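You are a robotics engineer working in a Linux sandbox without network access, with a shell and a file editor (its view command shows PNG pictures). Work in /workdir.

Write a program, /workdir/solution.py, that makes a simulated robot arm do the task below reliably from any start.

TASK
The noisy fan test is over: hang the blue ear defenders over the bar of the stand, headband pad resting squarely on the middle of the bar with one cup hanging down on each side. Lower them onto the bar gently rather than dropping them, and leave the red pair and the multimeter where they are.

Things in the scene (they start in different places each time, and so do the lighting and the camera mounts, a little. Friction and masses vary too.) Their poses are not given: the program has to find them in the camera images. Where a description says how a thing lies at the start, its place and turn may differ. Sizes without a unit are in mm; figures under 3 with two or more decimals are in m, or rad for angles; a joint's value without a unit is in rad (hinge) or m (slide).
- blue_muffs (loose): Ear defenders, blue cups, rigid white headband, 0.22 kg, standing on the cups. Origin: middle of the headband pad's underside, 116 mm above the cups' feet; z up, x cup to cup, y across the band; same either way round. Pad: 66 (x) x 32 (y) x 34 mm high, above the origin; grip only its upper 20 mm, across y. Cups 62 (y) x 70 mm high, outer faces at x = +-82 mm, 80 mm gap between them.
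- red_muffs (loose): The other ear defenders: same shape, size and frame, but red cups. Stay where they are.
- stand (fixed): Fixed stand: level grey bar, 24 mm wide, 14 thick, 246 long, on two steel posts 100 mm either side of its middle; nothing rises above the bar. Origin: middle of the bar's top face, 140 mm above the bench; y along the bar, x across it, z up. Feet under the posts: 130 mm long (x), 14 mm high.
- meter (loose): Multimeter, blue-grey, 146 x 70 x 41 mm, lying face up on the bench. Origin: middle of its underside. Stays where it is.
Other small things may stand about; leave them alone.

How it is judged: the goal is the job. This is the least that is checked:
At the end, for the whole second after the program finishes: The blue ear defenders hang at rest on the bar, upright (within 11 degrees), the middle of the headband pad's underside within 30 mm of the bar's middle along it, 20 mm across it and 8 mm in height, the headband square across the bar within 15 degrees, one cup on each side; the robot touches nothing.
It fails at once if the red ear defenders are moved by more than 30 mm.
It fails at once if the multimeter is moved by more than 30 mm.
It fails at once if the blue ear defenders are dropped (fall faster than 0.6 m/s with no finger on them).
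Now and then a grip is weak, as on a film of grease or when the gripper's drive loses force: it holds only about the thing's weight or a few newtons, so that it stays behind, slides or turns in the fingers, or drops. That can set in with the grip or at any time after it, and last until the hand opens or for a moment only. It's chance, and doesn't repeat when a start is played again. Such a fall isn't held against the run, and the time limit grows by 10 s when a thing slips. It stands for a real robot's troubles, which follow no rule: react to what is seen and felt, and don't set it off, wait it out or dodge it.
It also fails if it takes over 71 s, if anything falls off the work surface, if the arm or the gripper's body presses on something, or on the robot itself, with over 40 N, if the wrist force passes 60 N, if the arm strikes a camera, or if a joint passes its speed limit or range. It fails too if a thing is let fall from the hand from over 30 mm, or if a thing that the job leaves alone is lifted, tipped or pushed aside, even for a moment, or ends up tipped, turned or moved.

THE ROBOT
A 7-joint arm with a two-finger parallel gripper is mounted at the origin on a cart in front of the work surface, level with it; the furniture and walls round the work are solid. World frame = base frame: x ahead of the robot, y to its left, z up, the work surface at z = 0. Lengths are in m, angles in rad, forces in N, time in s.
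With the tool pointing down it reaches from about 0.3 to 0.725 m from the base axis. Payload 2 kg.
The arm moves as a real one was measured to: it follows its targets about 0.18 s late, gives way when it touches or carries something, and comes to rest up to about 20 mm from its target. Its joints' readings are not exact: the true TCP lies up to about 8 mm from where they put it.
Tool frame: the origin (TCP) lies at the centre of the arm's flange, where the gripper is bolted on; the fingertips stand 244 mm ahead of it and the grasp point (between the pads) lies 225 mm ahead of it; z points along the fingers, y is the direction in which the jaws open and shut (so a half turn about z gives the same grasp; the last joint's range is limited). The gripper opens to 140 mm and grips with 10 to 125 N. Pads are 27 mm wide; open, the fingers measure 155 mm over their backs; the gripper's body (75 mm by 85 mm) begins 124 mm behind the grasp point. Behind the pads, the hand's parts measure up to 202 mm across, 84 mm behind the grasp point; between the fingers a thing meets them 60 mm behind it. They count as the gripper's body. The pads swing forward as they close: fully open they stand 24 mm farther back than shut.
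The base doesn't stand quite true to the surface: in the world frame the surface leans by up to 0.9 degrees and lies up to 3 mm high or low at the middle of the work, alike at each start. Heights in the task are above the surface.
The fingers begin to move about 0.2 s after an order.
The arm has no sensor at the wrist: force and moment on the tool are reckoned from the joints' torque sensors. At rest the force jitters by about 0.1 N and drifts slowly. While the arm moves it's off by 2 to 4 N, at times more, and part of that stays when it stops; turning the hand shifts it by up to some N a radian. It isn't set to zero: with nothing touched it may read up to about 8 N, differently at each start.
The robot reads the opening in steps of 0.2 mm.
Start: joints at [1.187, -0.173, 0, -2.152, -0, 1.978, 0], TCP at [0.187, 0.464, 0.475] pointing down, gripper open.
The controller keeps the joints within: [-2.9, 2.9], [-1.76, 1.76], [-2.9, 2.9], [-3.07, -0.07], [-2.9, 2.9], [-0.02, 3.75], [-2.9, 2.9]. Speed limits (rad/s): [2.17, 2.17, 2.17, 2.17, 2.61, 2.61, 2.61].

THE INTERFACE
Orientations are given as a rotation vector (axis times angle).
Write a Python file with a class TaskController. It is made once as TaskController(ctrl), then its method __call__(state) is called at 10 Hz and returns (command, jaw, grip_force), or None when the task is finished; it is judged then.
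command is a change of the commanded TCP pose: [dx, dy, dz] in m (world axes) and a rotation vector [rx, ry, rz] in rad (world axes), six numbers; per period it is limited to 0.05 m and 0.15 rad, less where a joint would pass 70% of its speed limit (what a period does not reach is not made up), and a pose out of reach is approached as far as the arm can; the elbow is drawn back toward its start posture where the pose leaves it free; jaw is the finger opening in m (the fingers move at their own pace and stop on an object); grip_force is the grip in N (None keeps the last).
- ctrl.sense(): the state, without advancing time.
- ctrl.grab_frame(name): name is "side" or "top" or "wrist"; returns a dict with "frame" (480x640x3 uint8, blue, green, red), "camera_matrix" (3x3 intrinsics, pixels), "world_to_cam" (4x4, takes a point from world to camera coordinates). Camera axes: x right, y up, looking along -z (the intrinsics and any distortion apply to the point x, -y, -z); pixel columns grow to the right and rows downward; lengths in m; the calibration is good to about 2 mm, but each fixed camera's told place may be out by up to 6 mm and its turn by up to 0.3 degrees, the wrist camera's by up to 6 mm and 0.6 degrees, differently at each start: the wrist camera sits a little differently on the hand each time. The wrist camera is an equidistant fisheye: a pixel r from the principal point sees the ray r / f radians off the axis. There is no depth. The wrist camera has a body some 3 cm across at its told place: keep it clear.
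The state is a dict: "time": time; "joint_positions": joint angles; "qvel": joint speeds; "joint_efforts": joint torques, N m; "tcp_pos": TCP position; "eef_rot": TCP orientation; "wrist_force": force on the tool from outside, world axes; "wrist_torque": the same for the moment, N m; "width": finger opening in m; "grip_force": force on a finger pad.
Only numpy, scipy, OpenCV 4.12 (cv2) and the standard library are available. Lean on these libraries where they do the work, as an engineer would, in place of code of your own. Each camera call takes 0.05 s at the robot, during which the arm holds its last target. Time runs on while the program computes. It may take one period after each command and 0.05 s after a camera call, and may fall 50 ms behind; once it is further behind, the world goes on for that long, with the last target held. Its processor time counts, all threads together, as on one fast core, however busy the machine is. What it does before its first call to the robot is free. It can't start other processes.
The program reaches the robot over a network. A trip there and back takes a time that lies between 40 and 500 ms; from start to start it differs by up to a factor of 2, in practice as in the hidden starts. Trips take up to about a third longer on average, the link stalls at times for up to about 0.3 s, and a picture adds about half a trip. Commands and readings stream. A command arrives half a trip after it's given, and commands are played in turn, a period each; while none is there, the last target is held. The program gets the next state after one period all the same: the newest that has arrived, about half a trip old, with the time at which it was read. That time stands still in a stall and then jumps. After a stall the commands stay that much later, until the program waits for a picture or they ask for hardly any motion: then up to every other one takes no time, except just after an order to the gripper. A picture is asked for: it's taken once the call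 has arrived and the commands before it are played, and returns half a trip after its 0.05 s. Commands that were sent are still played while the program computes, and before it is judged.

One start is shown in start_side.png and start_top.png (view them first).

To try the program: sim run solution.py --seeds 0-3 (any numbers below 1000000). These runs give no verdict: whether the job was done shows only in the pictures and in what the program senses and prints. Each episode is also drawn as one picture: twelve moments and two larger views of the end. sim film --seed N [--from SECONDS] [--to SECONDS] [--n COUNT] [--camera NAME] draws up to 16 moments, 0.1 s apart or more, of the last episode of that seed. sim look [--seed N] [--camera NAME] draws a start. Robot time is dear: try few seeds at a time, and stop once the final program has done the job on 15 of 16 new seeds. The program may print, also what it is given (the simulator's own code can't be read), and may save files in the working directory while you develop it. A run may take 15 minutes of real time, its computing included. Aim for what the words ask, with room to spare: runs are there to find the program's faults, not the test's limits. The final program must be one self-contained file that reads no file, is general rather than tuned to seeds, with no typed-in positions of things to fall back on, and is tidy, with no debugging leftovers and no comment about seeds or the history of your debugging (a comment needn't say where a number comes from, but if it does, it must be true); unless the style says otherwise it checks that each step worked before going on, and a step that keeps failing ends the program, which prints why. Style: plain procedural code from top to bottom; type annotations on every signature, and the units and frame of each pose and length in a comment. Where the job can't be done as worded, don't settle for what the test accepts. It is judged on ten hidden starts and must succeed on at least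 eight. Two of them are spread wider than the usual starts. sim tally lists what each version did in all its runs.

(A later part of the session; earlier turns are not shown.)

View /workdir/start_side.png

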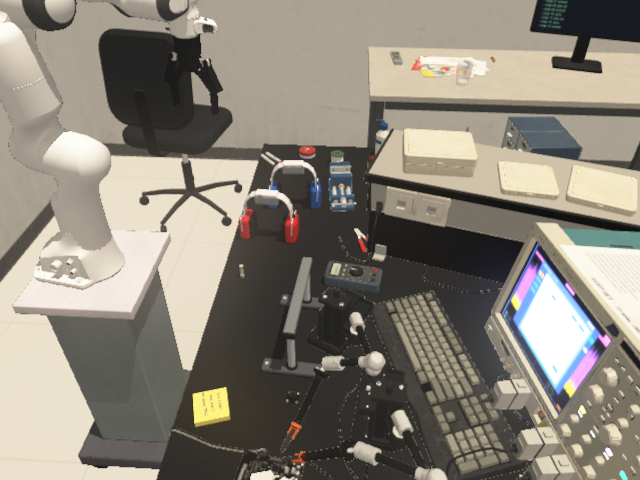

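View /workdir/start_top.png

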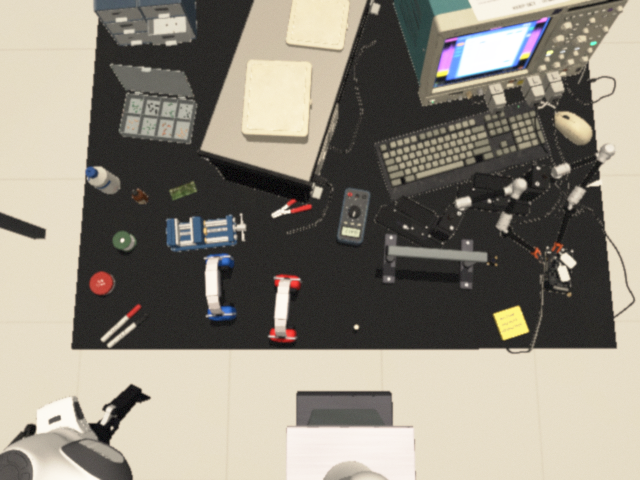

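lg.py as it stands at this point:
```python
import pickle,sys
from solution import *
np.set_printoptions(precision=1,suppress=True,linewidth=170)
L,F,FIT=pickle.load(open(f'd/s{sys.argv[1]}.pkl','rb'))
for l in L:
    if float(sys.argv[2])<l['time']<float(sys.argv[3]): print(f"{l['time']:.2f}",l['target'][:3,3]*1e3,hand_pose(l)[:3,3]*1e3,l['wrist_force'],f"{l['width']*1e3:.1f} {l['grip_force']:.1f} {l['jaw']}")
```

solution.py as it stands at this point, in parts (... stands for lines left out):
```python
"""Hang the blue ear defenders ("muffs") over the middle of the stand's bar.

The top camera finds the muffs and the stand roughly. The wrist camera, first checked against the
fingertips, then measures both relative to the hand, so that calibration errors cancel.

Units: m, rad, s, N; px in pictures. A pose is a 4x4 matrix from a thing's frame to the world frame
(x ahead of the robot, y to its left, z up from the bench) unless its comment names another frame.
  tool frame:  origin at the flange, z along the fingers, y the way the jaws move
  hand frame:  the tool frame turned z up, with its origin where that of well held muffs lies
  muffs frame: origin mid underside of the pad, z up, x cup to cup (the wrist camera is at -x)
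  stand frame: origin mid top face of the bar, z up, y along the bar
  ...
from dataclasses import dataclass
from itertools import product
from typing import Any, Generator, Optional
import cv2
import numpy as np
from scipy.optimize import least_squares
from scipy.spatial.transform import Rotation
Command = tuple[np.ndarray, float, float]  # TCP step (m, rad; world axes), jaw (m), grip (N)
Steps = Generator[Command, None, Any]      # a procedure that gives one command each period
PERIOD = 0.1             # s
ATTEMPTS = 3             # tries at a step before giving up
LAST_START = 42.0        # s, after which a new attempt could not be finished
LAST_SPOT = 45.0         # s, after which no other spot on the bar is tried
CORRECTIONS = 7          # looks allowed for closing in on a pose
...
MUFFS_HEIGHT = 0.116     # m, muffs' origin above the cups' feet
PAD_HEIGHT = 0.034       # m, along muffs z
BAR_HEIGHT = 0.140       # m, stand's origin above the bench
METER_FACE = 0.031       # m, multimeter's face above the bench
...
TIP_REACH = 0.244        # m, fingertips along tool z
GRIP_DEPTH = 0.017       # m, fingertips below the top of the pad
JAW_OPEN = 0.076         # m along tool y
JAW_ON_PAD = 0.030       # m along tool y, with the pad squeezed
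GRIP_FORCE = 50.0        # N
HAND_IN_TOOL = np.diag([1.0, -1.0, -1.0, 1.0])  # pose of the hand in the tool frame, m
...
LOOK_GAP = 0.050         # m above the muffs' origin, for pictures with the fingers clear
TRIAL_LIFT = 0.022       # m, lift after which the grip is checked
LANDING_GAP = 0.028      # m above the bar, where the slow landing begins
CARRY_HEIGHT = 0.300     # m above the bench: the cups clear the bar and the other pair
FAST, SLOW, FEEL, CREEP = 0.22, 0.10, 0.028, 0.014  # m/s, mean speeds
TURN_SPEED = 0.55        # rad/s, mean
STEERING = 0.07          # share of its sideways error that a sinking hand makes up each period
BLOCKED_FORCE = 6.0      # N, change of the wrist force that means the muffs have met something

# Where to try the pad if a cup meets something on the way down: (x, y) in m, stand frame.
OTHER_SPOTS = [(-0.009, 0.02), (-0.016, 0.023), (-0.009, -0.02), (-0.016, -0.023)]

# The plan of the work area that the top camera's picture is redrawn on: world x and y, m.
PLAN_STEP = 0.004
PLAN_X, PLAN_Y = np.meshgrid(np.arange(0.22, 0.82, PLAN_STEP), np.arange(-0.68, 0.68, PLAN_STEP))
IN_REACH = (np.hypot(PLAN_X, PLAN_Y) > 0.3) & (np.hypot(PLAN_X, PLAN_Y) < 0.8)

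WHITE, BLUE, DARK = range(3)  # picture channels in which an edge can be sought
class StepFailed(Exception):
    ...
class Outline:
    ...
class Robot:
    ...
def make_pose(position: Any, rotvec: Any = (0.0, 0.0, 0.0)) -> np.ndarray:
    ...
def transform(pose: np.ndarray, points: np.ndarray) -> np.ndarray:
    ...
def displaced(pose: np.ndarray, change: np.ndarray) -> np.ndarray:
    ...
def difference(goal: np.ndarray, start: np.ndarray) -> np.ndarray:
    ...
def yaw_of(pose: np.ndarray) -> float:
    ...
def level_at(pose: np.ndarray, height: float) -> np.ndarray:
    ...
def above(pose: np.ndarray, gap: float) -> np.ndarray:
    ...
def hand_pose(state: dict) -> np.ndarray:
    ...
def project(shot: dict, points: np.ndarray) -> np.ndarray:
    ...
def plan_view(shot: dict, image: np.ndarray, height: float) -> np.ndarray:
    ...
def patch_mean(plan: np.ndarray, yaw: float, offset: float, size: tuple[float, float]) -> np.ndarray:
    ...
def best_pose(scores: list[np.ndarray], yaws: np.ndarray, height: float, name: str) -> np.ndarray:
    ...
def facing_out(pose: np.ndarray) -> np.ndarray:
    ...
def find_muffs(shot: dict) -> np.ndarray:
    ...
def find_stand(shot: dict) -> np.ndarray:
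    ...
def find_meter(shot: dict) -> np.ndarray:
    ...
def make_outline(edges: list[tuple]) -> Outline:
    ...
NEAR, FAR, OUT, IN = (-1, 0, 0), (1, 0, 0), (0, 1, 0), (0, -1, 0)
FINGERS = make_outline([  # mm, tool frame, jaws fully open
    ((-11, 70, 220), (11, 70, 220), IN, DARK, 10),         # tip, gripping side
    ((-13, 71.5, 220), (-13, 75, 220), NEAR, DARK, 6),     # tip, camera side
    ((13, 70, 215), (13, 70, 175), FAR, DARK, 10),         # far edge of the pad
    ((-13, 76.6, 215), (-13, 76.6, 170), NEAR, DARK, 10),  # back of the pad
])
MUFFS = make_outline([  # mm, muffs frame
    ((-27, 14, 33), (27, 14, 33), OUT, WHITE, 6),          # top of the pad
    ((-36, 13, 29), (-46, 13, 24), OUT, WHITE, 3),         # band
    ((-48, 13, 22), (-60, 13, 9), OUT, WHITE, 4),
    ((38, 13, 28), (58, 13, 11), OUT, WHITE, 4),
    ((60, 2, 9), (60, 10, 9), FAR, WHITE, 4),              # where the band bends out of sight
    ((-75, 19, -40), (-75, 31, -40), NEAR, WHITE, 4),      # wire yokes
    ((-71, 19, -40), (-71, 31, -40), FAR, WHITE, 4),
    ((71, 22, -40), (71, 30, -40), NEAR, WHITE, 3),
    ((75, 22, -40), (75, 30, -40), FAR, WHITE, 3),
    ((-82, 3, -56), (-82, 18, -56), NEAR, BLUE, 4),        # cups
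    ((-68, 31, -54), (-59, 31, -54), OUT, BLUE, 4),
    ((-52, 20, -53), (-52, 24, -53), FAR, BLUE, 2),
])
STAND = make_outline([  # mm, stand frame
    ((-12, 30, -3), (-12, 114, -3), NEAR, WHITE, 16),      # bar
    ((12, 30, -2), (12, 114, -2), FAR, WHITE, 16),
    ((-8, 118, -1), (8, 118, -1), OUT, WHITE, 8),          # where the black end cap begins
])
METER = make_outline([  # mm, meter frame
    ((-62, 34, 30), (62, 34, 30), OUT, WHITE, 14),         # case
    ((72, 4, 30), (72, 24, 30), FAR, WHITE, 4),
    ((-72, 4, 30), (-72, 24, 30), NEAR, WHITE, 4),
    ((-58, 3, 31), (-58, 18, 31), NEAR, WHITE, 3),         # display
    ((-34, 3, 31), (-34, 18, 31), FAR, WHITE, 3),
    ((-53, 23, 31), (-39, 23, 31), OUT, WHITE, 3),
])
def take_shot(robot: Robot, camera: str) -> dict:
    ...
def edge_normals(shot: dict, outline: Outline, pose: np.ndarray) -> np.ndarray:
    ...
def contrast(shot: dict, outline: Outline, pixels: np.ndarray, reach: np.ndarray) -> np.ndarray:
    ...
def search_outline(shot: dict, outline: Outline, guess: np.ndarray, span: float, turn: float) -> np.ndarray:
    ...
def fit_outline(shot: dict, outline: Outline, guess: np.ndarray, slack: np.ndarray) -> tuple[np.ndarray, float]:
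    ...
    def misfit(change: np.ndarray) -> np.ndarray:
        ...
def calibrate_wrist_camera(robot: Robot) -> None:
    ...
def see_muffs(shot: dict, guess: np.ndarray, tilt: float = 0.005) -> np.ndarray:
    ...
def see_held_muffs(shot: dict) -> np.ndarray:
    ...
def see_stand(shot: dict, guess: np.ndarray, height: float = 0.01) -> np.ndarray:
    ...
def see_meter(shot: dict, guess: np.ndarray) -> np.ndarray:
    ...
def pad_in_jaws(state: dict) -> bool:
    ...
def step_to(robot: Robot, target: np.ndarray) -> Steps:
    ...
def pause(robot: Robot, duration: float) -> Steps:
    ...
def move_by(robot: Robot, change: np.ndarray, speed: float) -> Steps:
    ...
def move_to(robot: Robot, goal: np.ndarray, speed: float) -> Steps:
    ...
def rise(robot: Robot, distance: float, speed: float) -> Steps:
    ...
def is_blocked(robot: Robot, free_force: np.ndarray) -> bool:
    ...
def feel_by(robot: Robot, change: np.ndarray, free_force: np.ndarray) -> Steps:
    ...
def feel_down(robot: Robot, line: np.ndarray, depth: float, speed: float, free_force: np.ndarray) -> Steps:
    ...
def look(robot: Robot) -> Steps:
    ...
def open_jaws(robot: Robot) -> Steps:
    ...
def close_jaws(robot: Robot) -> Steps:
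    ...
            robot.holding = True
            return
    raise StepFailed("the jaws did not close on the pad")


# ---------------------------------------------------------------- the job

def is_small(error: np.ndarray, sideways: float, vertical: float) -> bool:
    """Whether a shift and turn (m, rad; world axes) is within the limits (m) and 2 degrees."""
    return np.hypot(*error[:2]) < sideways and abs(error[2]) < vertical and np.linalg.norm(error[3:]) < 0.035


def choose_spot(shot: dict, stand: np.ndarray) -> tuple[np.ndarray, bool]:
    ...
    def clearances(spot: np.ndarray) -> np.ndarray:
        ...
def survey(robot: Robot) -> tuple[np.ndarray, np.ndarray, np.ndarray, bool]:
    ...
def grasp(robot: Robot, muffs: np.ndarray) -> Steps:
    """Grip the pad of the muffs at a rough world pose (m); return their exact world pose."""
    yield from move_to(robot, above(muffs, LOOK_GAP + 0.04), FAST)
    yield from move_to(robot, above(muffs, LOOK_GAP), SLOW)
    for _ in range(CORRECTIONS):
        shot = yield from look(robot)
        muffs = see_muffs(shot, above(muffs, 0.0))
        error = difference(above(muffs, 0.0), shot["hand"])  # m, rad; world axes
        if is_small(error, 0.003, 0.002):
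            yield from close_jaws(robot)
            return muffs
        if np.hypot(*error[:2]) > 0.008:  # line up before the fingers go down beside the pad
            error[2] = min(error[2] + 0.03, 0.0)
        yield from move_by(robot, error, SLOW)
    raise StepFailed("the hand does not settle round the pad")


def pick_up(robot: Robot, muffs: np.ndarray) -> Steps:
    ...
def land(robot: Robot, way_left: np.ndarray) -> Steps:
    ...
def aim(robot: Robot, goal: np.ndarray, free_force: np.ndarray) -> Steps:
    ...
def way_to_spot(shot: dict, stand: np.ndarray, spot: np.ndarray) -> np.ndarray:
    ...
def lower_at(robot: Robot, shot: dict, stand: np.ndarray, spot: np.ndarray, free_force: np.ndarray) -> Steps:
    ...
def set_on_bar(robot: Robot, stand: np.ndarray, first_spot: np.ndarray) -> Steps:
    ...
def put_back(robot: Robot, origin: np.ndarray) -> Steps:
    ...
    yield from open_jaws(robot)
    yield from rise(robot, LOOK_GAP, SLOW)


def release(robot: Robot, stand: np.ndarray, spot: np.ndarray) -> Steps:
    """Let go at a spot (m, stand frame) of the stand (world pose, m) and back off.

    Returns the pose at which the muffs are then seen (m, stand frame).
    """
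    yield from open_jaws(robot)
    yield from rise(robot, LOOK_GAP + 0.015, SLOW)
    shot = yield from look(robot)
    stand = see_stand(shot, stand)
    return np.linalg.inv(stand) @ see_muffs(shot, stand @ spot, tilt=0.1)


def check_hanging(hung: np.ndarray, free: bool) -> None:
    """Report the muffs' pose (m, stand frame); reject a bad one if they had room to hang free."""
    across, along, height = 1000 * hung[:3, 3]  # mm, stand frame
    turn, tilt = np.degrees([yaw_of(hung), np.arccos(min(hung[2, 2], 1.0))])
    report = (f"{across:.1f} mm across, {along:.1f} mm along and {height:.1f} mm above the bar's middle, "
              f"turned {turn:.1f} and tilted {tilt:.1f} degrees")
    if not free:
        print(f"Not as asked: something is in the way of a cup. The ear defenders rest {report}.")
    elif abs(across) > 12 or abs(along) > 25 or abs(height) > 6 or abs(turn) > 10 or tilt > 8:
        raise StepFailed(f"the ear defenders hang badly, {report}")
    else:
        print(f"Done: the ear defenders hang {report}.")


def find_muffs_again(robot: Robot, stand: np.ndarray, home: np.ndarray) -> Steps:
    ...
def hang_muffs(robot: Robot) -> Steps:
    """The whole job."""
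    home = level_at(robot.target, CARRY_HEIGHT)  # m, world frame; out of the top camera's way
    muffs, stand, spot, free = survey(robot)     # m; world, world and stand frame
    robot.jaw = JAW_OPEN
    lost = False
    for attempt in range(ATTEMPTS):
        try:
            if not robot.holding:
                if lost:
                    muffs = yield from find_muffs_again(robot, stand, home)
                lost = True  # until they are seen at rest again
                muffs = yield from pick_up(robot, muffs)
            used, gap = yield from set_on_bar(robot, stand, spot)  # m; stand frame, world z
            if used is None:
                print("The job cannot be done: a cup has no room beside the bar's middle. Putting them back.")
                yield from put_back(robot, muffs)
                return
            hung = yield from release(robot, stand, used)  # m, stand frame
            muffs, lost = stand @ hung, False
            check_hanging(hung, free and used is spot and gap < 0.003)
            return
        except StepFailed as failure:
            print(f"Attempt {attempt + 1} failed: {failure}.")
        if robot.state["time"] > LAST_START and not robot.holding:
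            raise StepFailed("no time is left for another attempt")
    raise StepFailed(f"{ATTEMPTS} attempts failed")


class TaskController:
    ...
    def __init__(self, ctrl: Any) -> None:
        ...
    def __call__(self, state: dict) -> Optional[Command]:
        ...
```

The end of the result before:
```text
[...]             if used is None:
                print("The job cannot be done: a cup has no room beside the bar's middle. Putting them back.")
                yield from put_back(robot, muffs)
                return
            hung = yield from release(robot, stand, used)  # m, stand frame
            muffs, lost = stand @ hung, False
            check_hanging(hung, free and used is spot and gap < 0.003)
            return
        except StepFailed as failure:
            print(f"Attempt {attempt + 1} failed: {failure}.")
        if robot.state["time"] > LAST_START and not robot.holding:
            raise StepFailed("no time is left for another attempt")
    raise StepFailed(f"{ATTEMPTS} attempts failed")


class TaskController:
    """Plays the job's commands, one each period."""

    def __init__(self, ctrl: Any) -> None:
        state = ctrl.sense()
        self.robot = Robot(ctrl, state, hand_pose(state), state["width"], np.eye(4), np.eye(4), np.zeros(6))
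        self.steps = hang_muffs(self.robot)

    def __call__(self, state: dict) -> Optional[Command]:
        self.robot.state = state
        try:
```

```bash
cd /workdir; cat solution.py > inj4.py; cat >> inj4.py <<'E'
def choose_spot(a,b): return make_pose((-.016,.023,0)),False
_r=release
def release(robot,stand,spot):
    h=yield from _r(robot,stand,spot)
    for i in range(6):
        check_hanging(h,False)
        shot=yield from look(robot);s=see_stand(shot,stand);h=np.linalg.inv(s)@see_muffs(shot,s@spot,tilt=.1)
    return h
E
sim run inj4.py --seeds 4 | cut -c1-190; sim run solution.py --seeds 10
```

```text
seed 4: ran (41.55 s, 2.59 s of it while the program computed)
  peaks (forces smoothed over 0.04 s; joint_speed as a share of its limit): {'wrist_N': 4.21, 'joint_speed': 0.31}
  printed:
    Not as asked: something is in the way of a cup. The ear defenders rest -14.3 mm across, 22.7 mm along and -0.5 mm above the bar's middle, turned 0.0 and tilted 3.8 degrees.
    Not as asked: something is in the way of a cup. The ear defenders rest -13.3 mm across, 22.8 mm along and 0.8 mm above the bar's middle, turned -0.0 and tilted 4.5 degrees.
    Not as asked: something is in the way of a cup. The ear defenders rest -15.3 mm across, 22.6 mm along and -0.9 mm above the bar's middle, turned -0.1 and tilted 1.6 degrees.
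    Not as asked: something is in the way of a cup. The ear defenders rest -14.2 mm across, 22.9 mm along and -0.1 mm above the bar's middle, turned 0.0 and tilted 3.2 degrees.
    Not as asked: something is in the way of a cup. The ear defenders rest -13.1 mm across, 22.8 mm along and -0.1 mm above the bar's middle, turned 0.0 and tilted 4.1 degrees.
    Not as asked: something is in the way of a cup. The ear defenders rest -14.3 mm across, 22.8 mm along and -0.7 mm above the bar's middle, turned 0.1 and tilted 3.3 degrees.
    Not as asked: something is in the way of a cup. The ear defenders rest -15.4 mm across, 22.6 mm along and -1.1 mm above the bar's middle, turned 0.0 and tilted 1.7 degrees.
seed 4 drawn, picture: /workdir/pics/film_49_4.png
1 run
seed 10: ran (58.13 s, 2.66 s of it while the program computed)
  peaks (forces smoothed over 0.04 s; joint_speed as a share of its limit): {'wrist_N': 8.99, 'joint_speed': 0.25}
  printed:
    Backing off: a cup has met something with the pad 152 mm above the bar.
    Backing off: a cup has met something with the pad 151 mm above the bar.
    Backing off: a cup has met something with the pad 131 mm above the bar.
    Backing off: a cup has met something with the pad 152 mm above the bar.
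    Backing off: a cup has met something with the pad 134 mm above the bar.
    The job cannot be done: a cup has no room beside the bar's middle. Putting them back.
seed 10 drawn, picture: /workdir/pics/film_50_10.png
1 run
```

```bash
cd /workdir; python3 lg.py 31 29.5 42.2 | awk 'NR%2' | cut -c1-80; tac all.txt | sed '/^seed 31:/q' | tac | sed -n 10,28p | cut -c1-130
```

```text
30.32 [ 546.1 -161.4  181.4] [ 548.8 -164.1  170.6] [-2.5 -4.9 -2.2] 28.9 48.8 0
30.57 [ 543.  -156.9  181.4] [ 548.8 -164.1  170.6] [-2.6 -5.  -2.3] 28.9 48.8 0
30.75 [ 539.9 -152.3  181.4] [ 548.8 -164.1  170.6] [-2.7 -5.1 -2.3] 28.9 48.8 0
30.93 [ 536.8 -147.8  181.4] [ 548.7 -163.8  170.6] [-2.7 -5.3 -2. ] 28.9 48.8 0
31.13 [ 535.3 -145.6  181.4] [ 548.  -161.3  170.1] [-2.5 -5.  -2.2] 28.9 48.8 0
31.32 [ 535.3 -145.6  181.4] [ 547.2 -158.5  170.2] [-2.7 -5.3 -2.1] 28.9 48.8 0
31.54 [ 535.3 -145.6  181.4] [ 545.9 -154.9  171.6] [-2.6 -4.7 -1.6] 28.9 48.8 0
32.67 [ 535.3 -145.6  178.6] [ 540.  -148.   172.1] [-1.5 -4.5 -0.8] 28.9 48.8 0
32.88 [ 535.3 -145.6  175.8] [ 540.  -148.1  172.1] [-1.3 -4.8 -0.8] 28.9 48.8 0
33.08 [ 535.3 -145.6  173. ] [ 540.  -148.   172.1] [-1.4 -4.6 -0.7] 28.9 48.8 0
33.27 [ 535.3 -145.6  170.2] [ 539.7 -148.   171.9] [-1.5 -4.6 -0.7] 28.9 48.8 0
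33.46 [ 535.3 -145.6  167.4] [ 538.3 -147.6  170.4] [-1.6 -4.1 -1.1] 28.9 48.8 0
33.69 [ 534.9 -145.2  164.7] [ 535.9 -147.   167.9] [-1.7 -3.1 -0.6] 28.9 48.8 0
33.88 [ 534.3 -144.5  161.9] [ 534.  -146.5  166. ] [-1.4 -3.2 -1.3] 28.9 48.8 0
34.08 [ 534.  -143.9  159.1] [ 532.  -145.9  163.9] [-1.4 -3.3 -0.4] 28.9 48.8 0
34.28 [ 533.8 -143.4  156.3] [ 530.9 -145.6  161.8] [-1.2 -2.6 -0.4] 28.9 48.8 0
34.46 [ 533.8 -142.9  153.5] [ 530.3 -145.4  159.8] [-0.8 -2.4  0.2] 28.9 48.8 0
34.68 [ 533.8 -142.4  150.7] [ 529.2 -145.1  157. ] [-1.  -2.6  0.5] 28.9 48.8 0
34.84 [ 534.  -142.   147.9] [ 528.6 -144.9  155. ] [-1.1 -3.2  0.8] 28.9 48.8 0
35.09 [ 534.3 -141.6  145.1] [ 527.9 -144.4  152. ] [-1.7 -3.2 -0.3] 28.9 48.8 0
35.27 [ 534.6 -141.3  142.3] [ 527.7 -143.9  150.1] [-1.9 -2.8 -0.3] 28.9 48.8 0
35.48 [ 534.9 -141.1  139.6] [ 527.2 -143.3  147.8] [-2.  -3.   0.1] 28.9 48.8 0
35.66 [ 534.9 -141.1  139.6] [ 526.9 -142.8  145.8] [-1.9 -3.4  0.1] 28.9 48.8 0
35.79 [ 534.9 -141.1  139.6] [ 526.8 -142.5  144.2] [-1.7 -3.9 -0.3] 28.9 48.8 0
36.08 [ 534.9 -141.1  138.4] [ 527.2 -141.9  140.1] [-1.9 -3.9 -1.1] 28.9 48.8 0
37.22 [ 534.9 -141.1  136. ] [ 527.7 -141.4  136.2] [-1.7 -3.9 -0.9] 28.9 48.8 0
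37.38 [ 534.9 -141.1  133.7] [ 527.7 -141.4  136.2] [-1.7 -3.7 -0.9] 28.9 48.8 0
37.61 [ 534.9 -141.1  133.7] [ 527.7 -141.4  136.2] [-1.6 -4.  -1. ] 28.9 48.8 0
37.80 [ 534.9 -141.1  133.7] [ 527.8 -141.4  135.6] [-1.6 -3.9 -1. ] 28.9 48.8 0
38.00 [ 534.9 -141.1  132.6] [ 527.8 -141.3  133.5] [-2.6 -3.2  4.1] 28.9 49.4 0
39.02 [ 534.9 -141.1  130.5] [ 527.9 -141.3  133.5] [-2.2 -3.4  1.7] 28.9 49.0 0
39.25 [ 534.9 -141.1  130.5] [ 527.9 -141.4  133.5] [-2.2 -3.5  1.8] 28.9 49.0 0
39.46 [ 534.9 -141.1  130.5] [ 527.9 -141.3  133.5] [-2.2 -3.4  1.7] 28.9 49.0 0
39.62 [ 534.9 -141.1  130.5] [ 528.  -141.3  133.5] [-2.4 -3.4  2.7] 28.9 49.1 0
40.79 [ 534.9 -141.1  130.5] [ 528.  -141.3  133.4] [-2.9 -3.3  3.9] 28.9 49.2 0
41.00 [ 534.9 -141.1  130.5] [ 527.9 -141.3  133.4] [-2.9 -3.4  3.8] 28.9 49.2 0
41.19 [ 534.9 -141.1  130.5] [ 527.9 -141.3  133.4] [-2.8 -3.4  3.9] 28.9 49.2 0
41.41 [ 534.9 -141.1  130.5] [ 529.  -141.5  132.7] [-2.3 -3.2  2.2] 53.4 0.0 0.
41.57 [ 534.9 -141.1  131.5] [ 529.7 -141.5  132. ] [-2.  -3.4  2. ] 76.0 0.0 0.
41.80 [ 534.9 -141.1  148.4] [ 529.8 -141.5  131.9] [-1.9 -3.3  2.1] 76.0 0.0 0.
41.99 [ 534.9 -141.1  177.6] [ 529.8 -141.5  131.9] [-2.  -3.3  2.1] 76.0 0.0 0.
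      17.6 STAND w [ 537.6 -161.7  131.2] inhand [   1.5   -2.7 -159.9] [ 0.8 -0.   3.2] sh 0.85 F [-5.4 -4.6 -3. ] w 28.9 g 49
      17.6 STAND w [ 537.6 -161.7  131.1] inhand [   1.5   -2.7 -160. ] [ 0.8 -0.   3.2] sh 0.84 F [-5.4 -4.6 -3. ] w 28.9 g 49
      17.6 MUFFS w [ 534.5 -156.4  291.3] inhand [-1.7  0.4  0.2] [1.5 1.2 1.4] sh 0.84 F [-5.4 -4.6 -3. ] w 28.9 g 49
      24.3 STAND w [ 537.8 -161.1  133.3] inhand [ -1.8   1.3 -30.3] [1.4 1.3 1.4] sh 0.60 F [-2.1 -4.  -0.9] w 28.9 g 49
      24.3 MUFFS w [ 537.3 -161.2  163.8] inhand [-1.6  0.4  0.2] [1.5 1.4 1.4] sh 0.82 F [-2.1 -4.  -0.9] w 28.9 g 49
      28.1 STAND w [ 537.7 -161.   133.3] inhand [ -6.    2.  -15.7] [1.7 2.2 1.3] sh 0.74 F [-7.1 -3.7  8.8] w 28.9 g 50
      28.1 MUFFS w [ 541.7 -162.3  149.3] inhand [-1.4  0.3  0. ] [1.3 0.  1.3] sh 0.82 F [-7.1 -3.7  8.8] w 28.9 g 50
    Backing off: a cup has met something with the pad 16 mm above the bar.
      30.1 STAND w [ 536.9 -161.6  133.5] inhand [-14.1   3.7 -36.3] [2.  3.3 1.1] sh 0.61 F [-2.7 -4.8 -2.2] w 28.9 g 49
      30.1 MUFFS w [ 547.3 -163.7  170.7] inhand [-1.6  0.4  0.2] [1.4 1.5 1.3] sh 0.83 F [-2.7 -4.8 -2.2] w 28.9 g 49
      32.5 STAND w [ 537.8 -161.3  133.5] inhand [ -4.1 -12.1 -39. ] [ 1.7  2.4 -0.2] sh 0.60 F [-1.3 -4.7 -0.7] w 28.9 g 49
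      32.5 MUFFS w [ 538.4 -147.7  172.3] inhand [-1.6  0.4  0.2] [1.5 1.5 1.4] sh 0.84 F [-1.3 -4.7 -0.7] w 28.9 g 49
      40.5 STAND w [ 539.4 -160.4  133.6] inhand [ 11.4 -19.1  -0.6] [1.4 1.7 0.9] sh 0.66 F [-2.9 -3.4  3.9] w 28.9 g 49
      40.5 MUFFS w [ 526.2 -141.   133.7] inhand [-1.7  0.4  0.3] [1.5 1.4 1.3] sh 0.83 F [-2.9 -3.4  3.9] w 28.9 g 49
      43.7 STAND w [ 539.4 -161.5  133. ] inhand [  1.1 -16.6 -58.9] [1.8 3.1 0.9] sh 0.61 F [-1.2 -5.1 -1.1] w 76.0 g 0
      43.7 MUFFS w [ 526.6 -141.7  133.1] inhand [-11.6   3.2 -57.5] [2.5 1.6 2.5] sh 0.98 F [-1.2 -5.1 -1.1] w 76.0 g 0
    Not as asked: something is in the way of a cup. The ear defenders rest -12.4 mm across, 20.0 mm along and 0.1 mm above the bar
    LOG /workdir/d/r_8784419163.pkl
seed 31 drawn, picture: /workdir/pics/film_37_31.png
```

```bash
cd /workdir; cat > ed9.py <<'E'
exec(open('edlib.py').read())
between("OTHER_SPOTS =","\n\n","# Beyond the bar's edge (12 mm) they only come to rest by leaning on the obstacle, so that is tried second.\nOTHER_SPOTS = [(-0.007, 0.022), (-0.015, 0.023), (-0.007, -0.022), (-0.015, -0.023)]")
rep("bar's edge (12 mm) they only come","bar's edge (12 mm) the muffs only come")
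rep("    Returns the pose at which the muffs are then seen (m, stand frame).","    Returns the pose at which the muffs are then seen (m, stand frame), and whether they are still.")
rep('''    return np.linalg.inv(stand) @ see_muffs(shot, stand @ spot, tilt=0.1)
''','''    first = see_muffs(shot, stand @ spot, tilt=0.1)  # m, world frame
    shot = yield from look(robot)
    second = see_muffs(shot, stand @ spot, tilt=0.1)  # m, world frame
    middle = np.array([0.0, 0.0, -0.05])  # m, muffs frame: between the tops of the cups
    sway = np.hypot(*(transform(second, middle) - transform(first, middle))[:2])  # m, world x and y
    return np.linalg.inv(stand) @ second, sway < 0.0015
''')
rep("hung: np.ndarray, free: bool)","hung: np.ndarray, still: bool, free: bool)")
rep('''tilted {tilt:.1f} degrees")''','''tilted {tilt:.1f} degrees, {'at rest' if still else 'swinging'}")''')
rep("or tilt > 8:","or tilt > 8 or not still:")
rep("The ear defenders rest {report}","The ear defenders are {report}")
rep("hung = yield from release","hung, still = yield from release")
rep("check_hanging(hung, free and","check_hanging(hung, still, free and")
between("def is_small","def choose_spot","")
rep("if is_small(error, 0.003, 0.002):","if np.hypot(*error[:2]) < 0.003 and abs(error[2]) < 0.002 and np.linalg.norm(error[3:]) < 0.035:")
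rep("so that calibration errors cancel.\n","so that calibration errors cancel. The muffs\nare lowered by feel, because things on the bench may stand where a cup has to hang.\n")
open('solution.py','w').write(s)
E
python3 ed9.py; sim run solution.py --seeds 1000 | tee fin.txt; grep -q Traceback fin.txt || sim run solution.py --seeds 1001-1007 | tee -a fin.txt
```

```text
seed 1000: ran (35.08 s, 2.28 s of it while the program computed)
  peaks (forces smoothed over 0.04 s; joint_speed as a share of its limit): {'wrist_N': 2.92, 'joint_speed': 0.24}
  printed:
    Done: the ear defenders hang 0.3 mm across, -0.4 mm along and -0.4 mm above the bar's middle, turned -0.1 and tilted 1.1 degrees, at rest.
seed 1000 drawn, picture: /workdir/pics/film_51_1000.png
1 run
seed 1001: ran (35.26 s, 2.39 s of it while the program computed)
  peaks (forces smoothed over 0.04 s; joint_speed as a share of its limit): {'wrist_N': 5.23, 'joint_speed': 0.43}
  printed:
    Done: the ear defenders hang 0.5 mm across, -0.2 mm along and -0.2 mm above the bar's middle, turned -0.2 and tilted 0.3 degrees, at rest.
seed 1002: ran (33.98 s, 2.16 s of it while the program computed)
  peaks (forces smoothed over 0.04 s; joint_speed as a share of its limit): {'wrist_N': 3.94, 'joint_speed': 0.26}
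  printed:
    Done: the ear defenders hang -0.1 mm across, -0.4 mm along and -0.5 mm above the bar's middle, turned 0.1 and tilted 0.0 degrees, at rest.
seed 1003: ran (36.23 s, 2.42 s of it while the program computed)
  peaks (forces smoothed over 0.04 s; joint_speed as a share of its limit): {'wrist_N': 3.78, 'joint_speed': 0.56}
  printed:
    Done: the ear defenders hang 0.4 mm across, -1.1 mm along and -1.3 mm above the bar's middle, turned -0.2 and tilted 0.6 degrees, at rest.
seed 1004: ran (48.18 s, 2.66 s of it while the program computed)
  peaks (forces smoothed over 0.04 s; joint_speed as a share of its limit): {'wrist_N': 3.87, 'joint_speed': 0.36}
  printed:
    Gripping anew: the ear defenders slid in the fingers.
    Done: the ear defenders hang 0.3 mm across, -0.2 mm along and -0.7 mm above the bar's middle, turned -0.2 and tilted 0.6 degrees, at rest.
seed 1005: ran (38.33 s, 2.33 s of it while the program computed)
  peaks (forces smoothed over 0.04 s; joint_speed as a share of its limit): {'wrist_N': 4.27, 'joint_speed': 0.46}
  printed:
    Done: the ear defenders hang 0.0 mm across, -0.4 mm along and -0.2 mm above the bar's middle, turned -0.1 and tilted 1.0 degrees, at rest.
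seed 1006: ran (53.07 s, 2.71 s of it while the program computed)
  peaks (forces smoothed over 0.04 s; joint_speed as a share of its limit): {'wrist_N': 4.8, 'joint_speed': 0.35}
  printed:
    Gripping anew: the ear defenders slid in the fingers.
    Gripping anew: the ear defenders slid in the fingers.
    Done: the ear defenders hang -0.0 mm across, -0.5 mm along and -0.9 mm above the bar's middle, turned 0.1 and tilted 0.5 degrees, at rest.
seed 1007: ran (38.88 s, 2.42 s of it while the program computed)
  peaks (forces smoothed over 0.04 s; joint_speed as a share of its limit): {'wrist_N': 4.16, 'joint_speed': 0.53}
  printed:
    Done: the ear defenders hang -0.6 mm across, -0.6 mm along and -0.9 mm above the bar's middle, turned 0.1 and tilted 0.6 degrees, at rest.
seed 1001 drawn, picture: /workdir/pics/film_58_1001.png
seed 1002 drawn, picture: /workdir/pics/film_58_1002.png
seed 1003 drawn, picture: /workdir/pics/film_58_1003.png
seed 1004 drawn, picture: /workdir/pics/film_58_1004.png
seed 1005 drawn, picture: /workdir/pics/film_58_1005.png
seed 1006 drawn, picture: /workdir/pics/film_58_1006.png
seed 1007 drawn, picture: /workdir/pics/film_58_1007.png
7 run
```

```bash
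cd /workdir; sim run solution.py --seeds 1008-1015 | tee -a fin.txt | grep -v drawn; python3 -c "
import cv2,glob,numpy as np
I=[cv2.resize(cv2.imread(glob.glob(f'pics/film_*_{s}.png')[0])[745:1015,120:480],None,fx=1.35,fy=1.35) for s in range(1000,1016)]
cv2.imwrite('m.png',np.vstack([np.hstack(I[i:i+4]) for i in range(0,16,4)]))"; sim film --seed 1006 --from 9 --to 31 --n 16 --camera wrist; cp pics/$(ls -t pics | head -1) m2.png
```

View /workdir/m.png

View /workdir/m2.png

```text
seed 1008: ran (36.7 s, 2.27 s of it while the program computed)
  peaks (forces smoothed over 0.04 s; joint_speed as a share of its limit): {'wrist_N': 3.84, 'joint_speed': 0.24}
  printed:
    Done: the ear defenders hang 0.2 mm across, -0.6 mm along and -1.7 mm above the bar's middle, turned 0.1 and tilted 0.9 degrees, at rest.
seed 1009: ran (46.74 s, 2.55 s of it while the program computed)
  peaks (forces smoothed over 0.04 s; joint_speed as a share of its limit): {'wrist_N': 3.79, 'joint_speed': 0.24}
  printed:
    Gripping anew: the ear defenders slid in the fingers.
    Done: the ear defenders hang 0.2 mm across, -0.4 mm along and -0.3 mm above the bar's middle, turned -0.1 and tilted 0.0 degrees, at rest.
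seed 1010: ran (38.04 s, 2.37 s of it while the program computed)
  peaks (forces smoothed over 0.04 s; joint_speed as a share of its limit): {'wrist_N': 4.63, 'joint_speed': 0.5}
  printed:
    Done: the ear defenders hang 1.2 mm across, -1.0 mm along and -0.7 mm above the bar's middle, turned 0.2 and tilted 1.0 degrees, at rest.
seed 1011: ran (37.88 s, 2.33 s of it while the program computed)
  peaks (forces smoothed over 0.04 s; joint_speed as a share of its limit): {'wrist_N': 3.93, 'joint_speed': 0.55}
  printed:
    Done: the ear defenders hang 1.8 mm across, -0.1 mm along and 0.1 mm above the bar's middle, turned 0.9 and tilted 1.0 degrees, at rest.
seed 1012: ran (34.6 s, 2.37 s of it while the program computed)
  peaks (forces smoothed over 0.04 s; joint_speed as a share of its limit): {'wrist_N': 4.39, 'joint_speed': 0.48}
  printed:
    Done: the ear defenders hang 0.1 mm across, -1.1 mm along and -0.8 mm above the bar's middle, turned 0.0 and tilted 1.0 degrees, at rest.
seed 1013: ran (35.38 s, 2.3 s of it while the program computed)
  peaks (forces smoothed over 0.04 s; joint_speed as a share of its limit): {'wrist_N': 3.7, 'joint_speed': 0.24}
  printed:
    Done: the ear defenders hang -0.3 mm across, -0.2 mm along and 0.2 mm above the bar's middle, turned -0.2 and tilted 0.9 degrees, at rest.
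seed 1014: ran (34.26 s, 2.24 s of it while the program computed)
  peaks (forces smoothed over 0.04 s; joint_speed as a share of its limit): {'wrist_N': 4.84, 'joint_speed': 0.3}
  printed:
    Done: the ear defenders hang -0.4 mm across, -0.7 mm along and -0.1 mm above the bar's middle, turned -0.0 and tilted 0.5 degrees, at rest.
seed 1015: ran (34.74 s, 2.24 s of it while the program computed)
  peaks (forces smoothed over 0.04 s; joint_speed as a share of its limit): {'wrist_N': 4.43, 'joint_speed': 0.27}
  printed:
    Done: the ear defenders hang -0.3 mm across, -0.5 mm along and -1.0 mm above the bar's middle, turned 0.0 and tilted 0.6 degrees, at rest.
8 run
picture: /workdir/pics/part_2_1006.png
```

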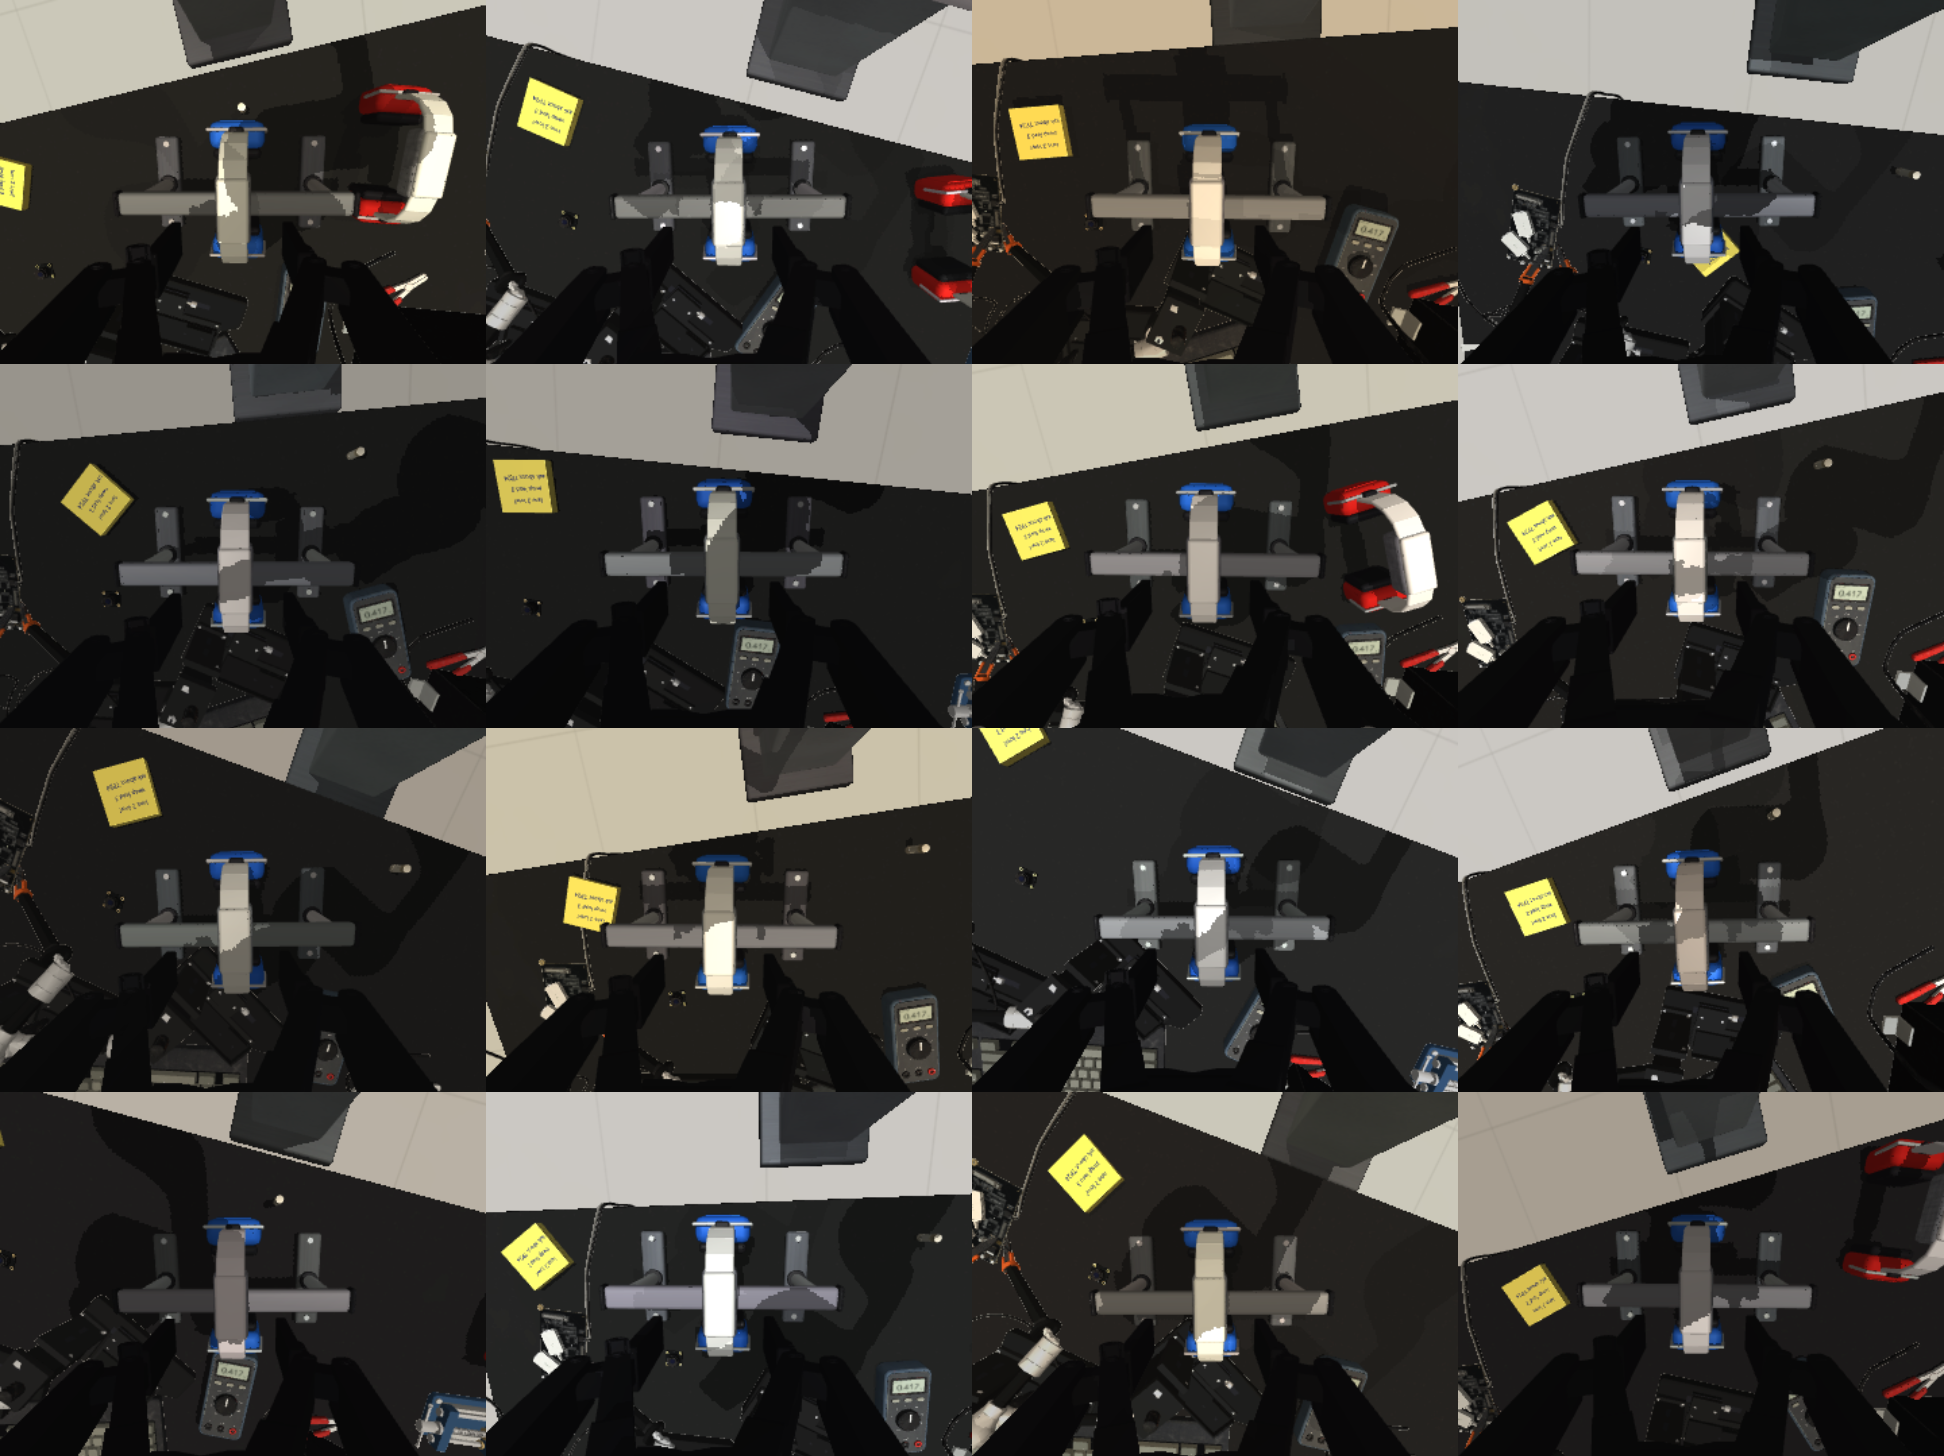

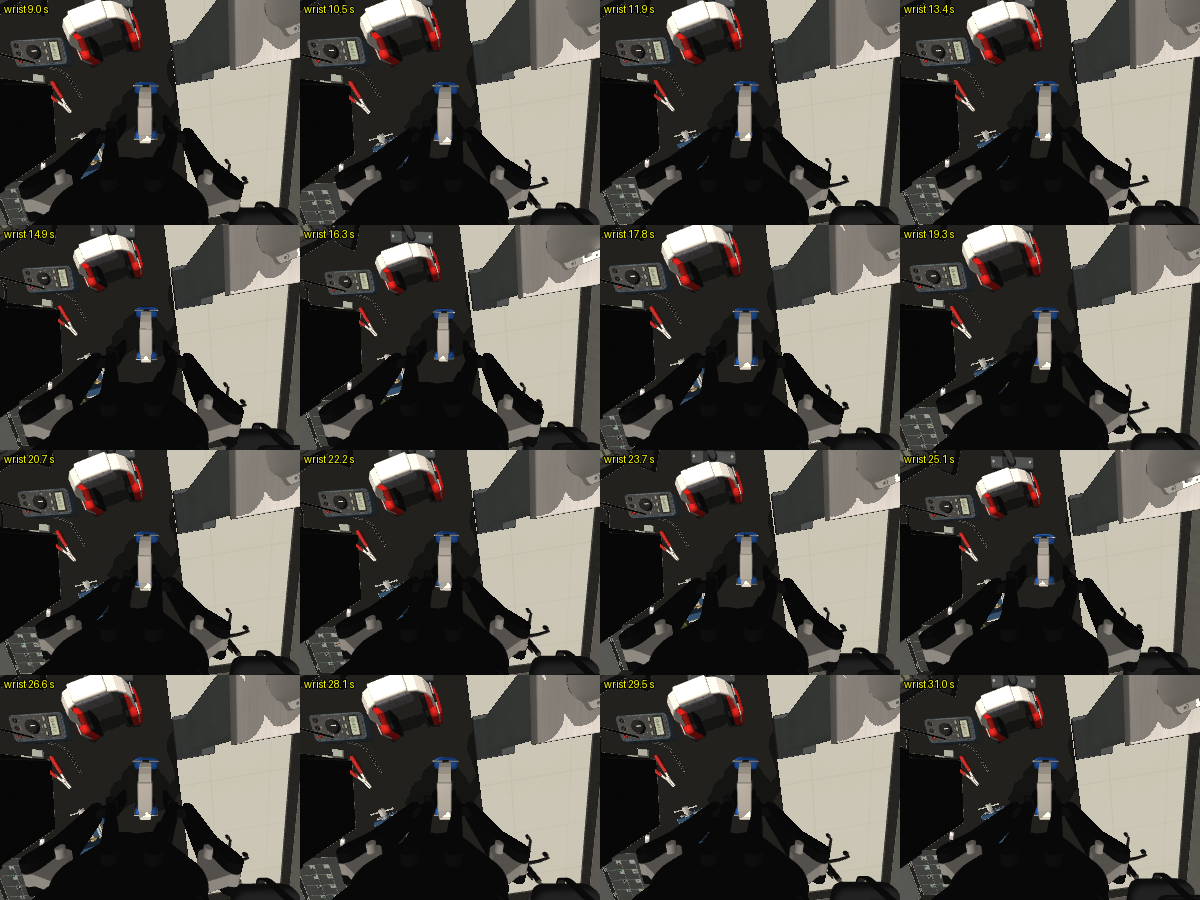

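```bash
cd /workdir; python3 - <<'E'
import ast,re
s=open('solution.py').read();t=ast.parse(s)
print([f.name for f in ast.walk(t) if isinstance(f,ast.FunctionDef) and (f.returns is None or any(a.annotation is None and a.arg!='self' for a in f.args.args))])
print([n for n in set(re.findall(r'^(?:def |class )?([A-Za-z_]\w+)(?= =|\()',s,re.M)) if len(re.findall(r'\b'+n+r'\b',s))<2], re.findall(r'seed|pickle|open\(',s), len(s.splitlines()))
E
rm -f inj*.py ed*.py dev.py; sim tally | tail -8
```

```text
[]
[] [] 766
version 8, dev.py: 7 runs, on seeds 14-16,19-20,26,31; peak wrist force 9 N, highest fall 0 mm, largest shift of a thing to be left alone 0 mm
version 9, dev.py: 9 runs, on seeds 21-22,24-25,27-28,30-32; peak wrist force 8 N, highest fall 0 mm, largest shift of a thing to be left alone 0 mm
version 10, inj1.py: 1 runs, on seeds 2; peak wrist force 4 N, highest fall 0 mm, largest shift of a thing to be left alone 0 mm
version 11, inj2.py: 1 runs, on seeds 2; peak wrist force 4 N, highest fall 3 mm, largest shift of a thing to be left alone 0 mm
version 12, inj3.py: 1 runs, on seeds 2; peak wrist force 7 N, highest fall 7 mm, largest shift of a thing to be left alone 0 mm
version 13, inj4.py: 1 runs, on seeds 4; peak wrist force 4 N, highest fall 0 mm, largest shift of a thing to be left alone 0 mm
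version 14, solution.py: 1 runs, on seeds 10; peak wrist force 9 N, highest fall 0 mm, largest shift of a thing to be left alone 0 mm
version 15, solution.py as it stands: 16 runs, on seeds 1000-1015; peak wrist force 5 N, highest fall 0 mm, largest shift of a thing to be left alone 0 mm
```

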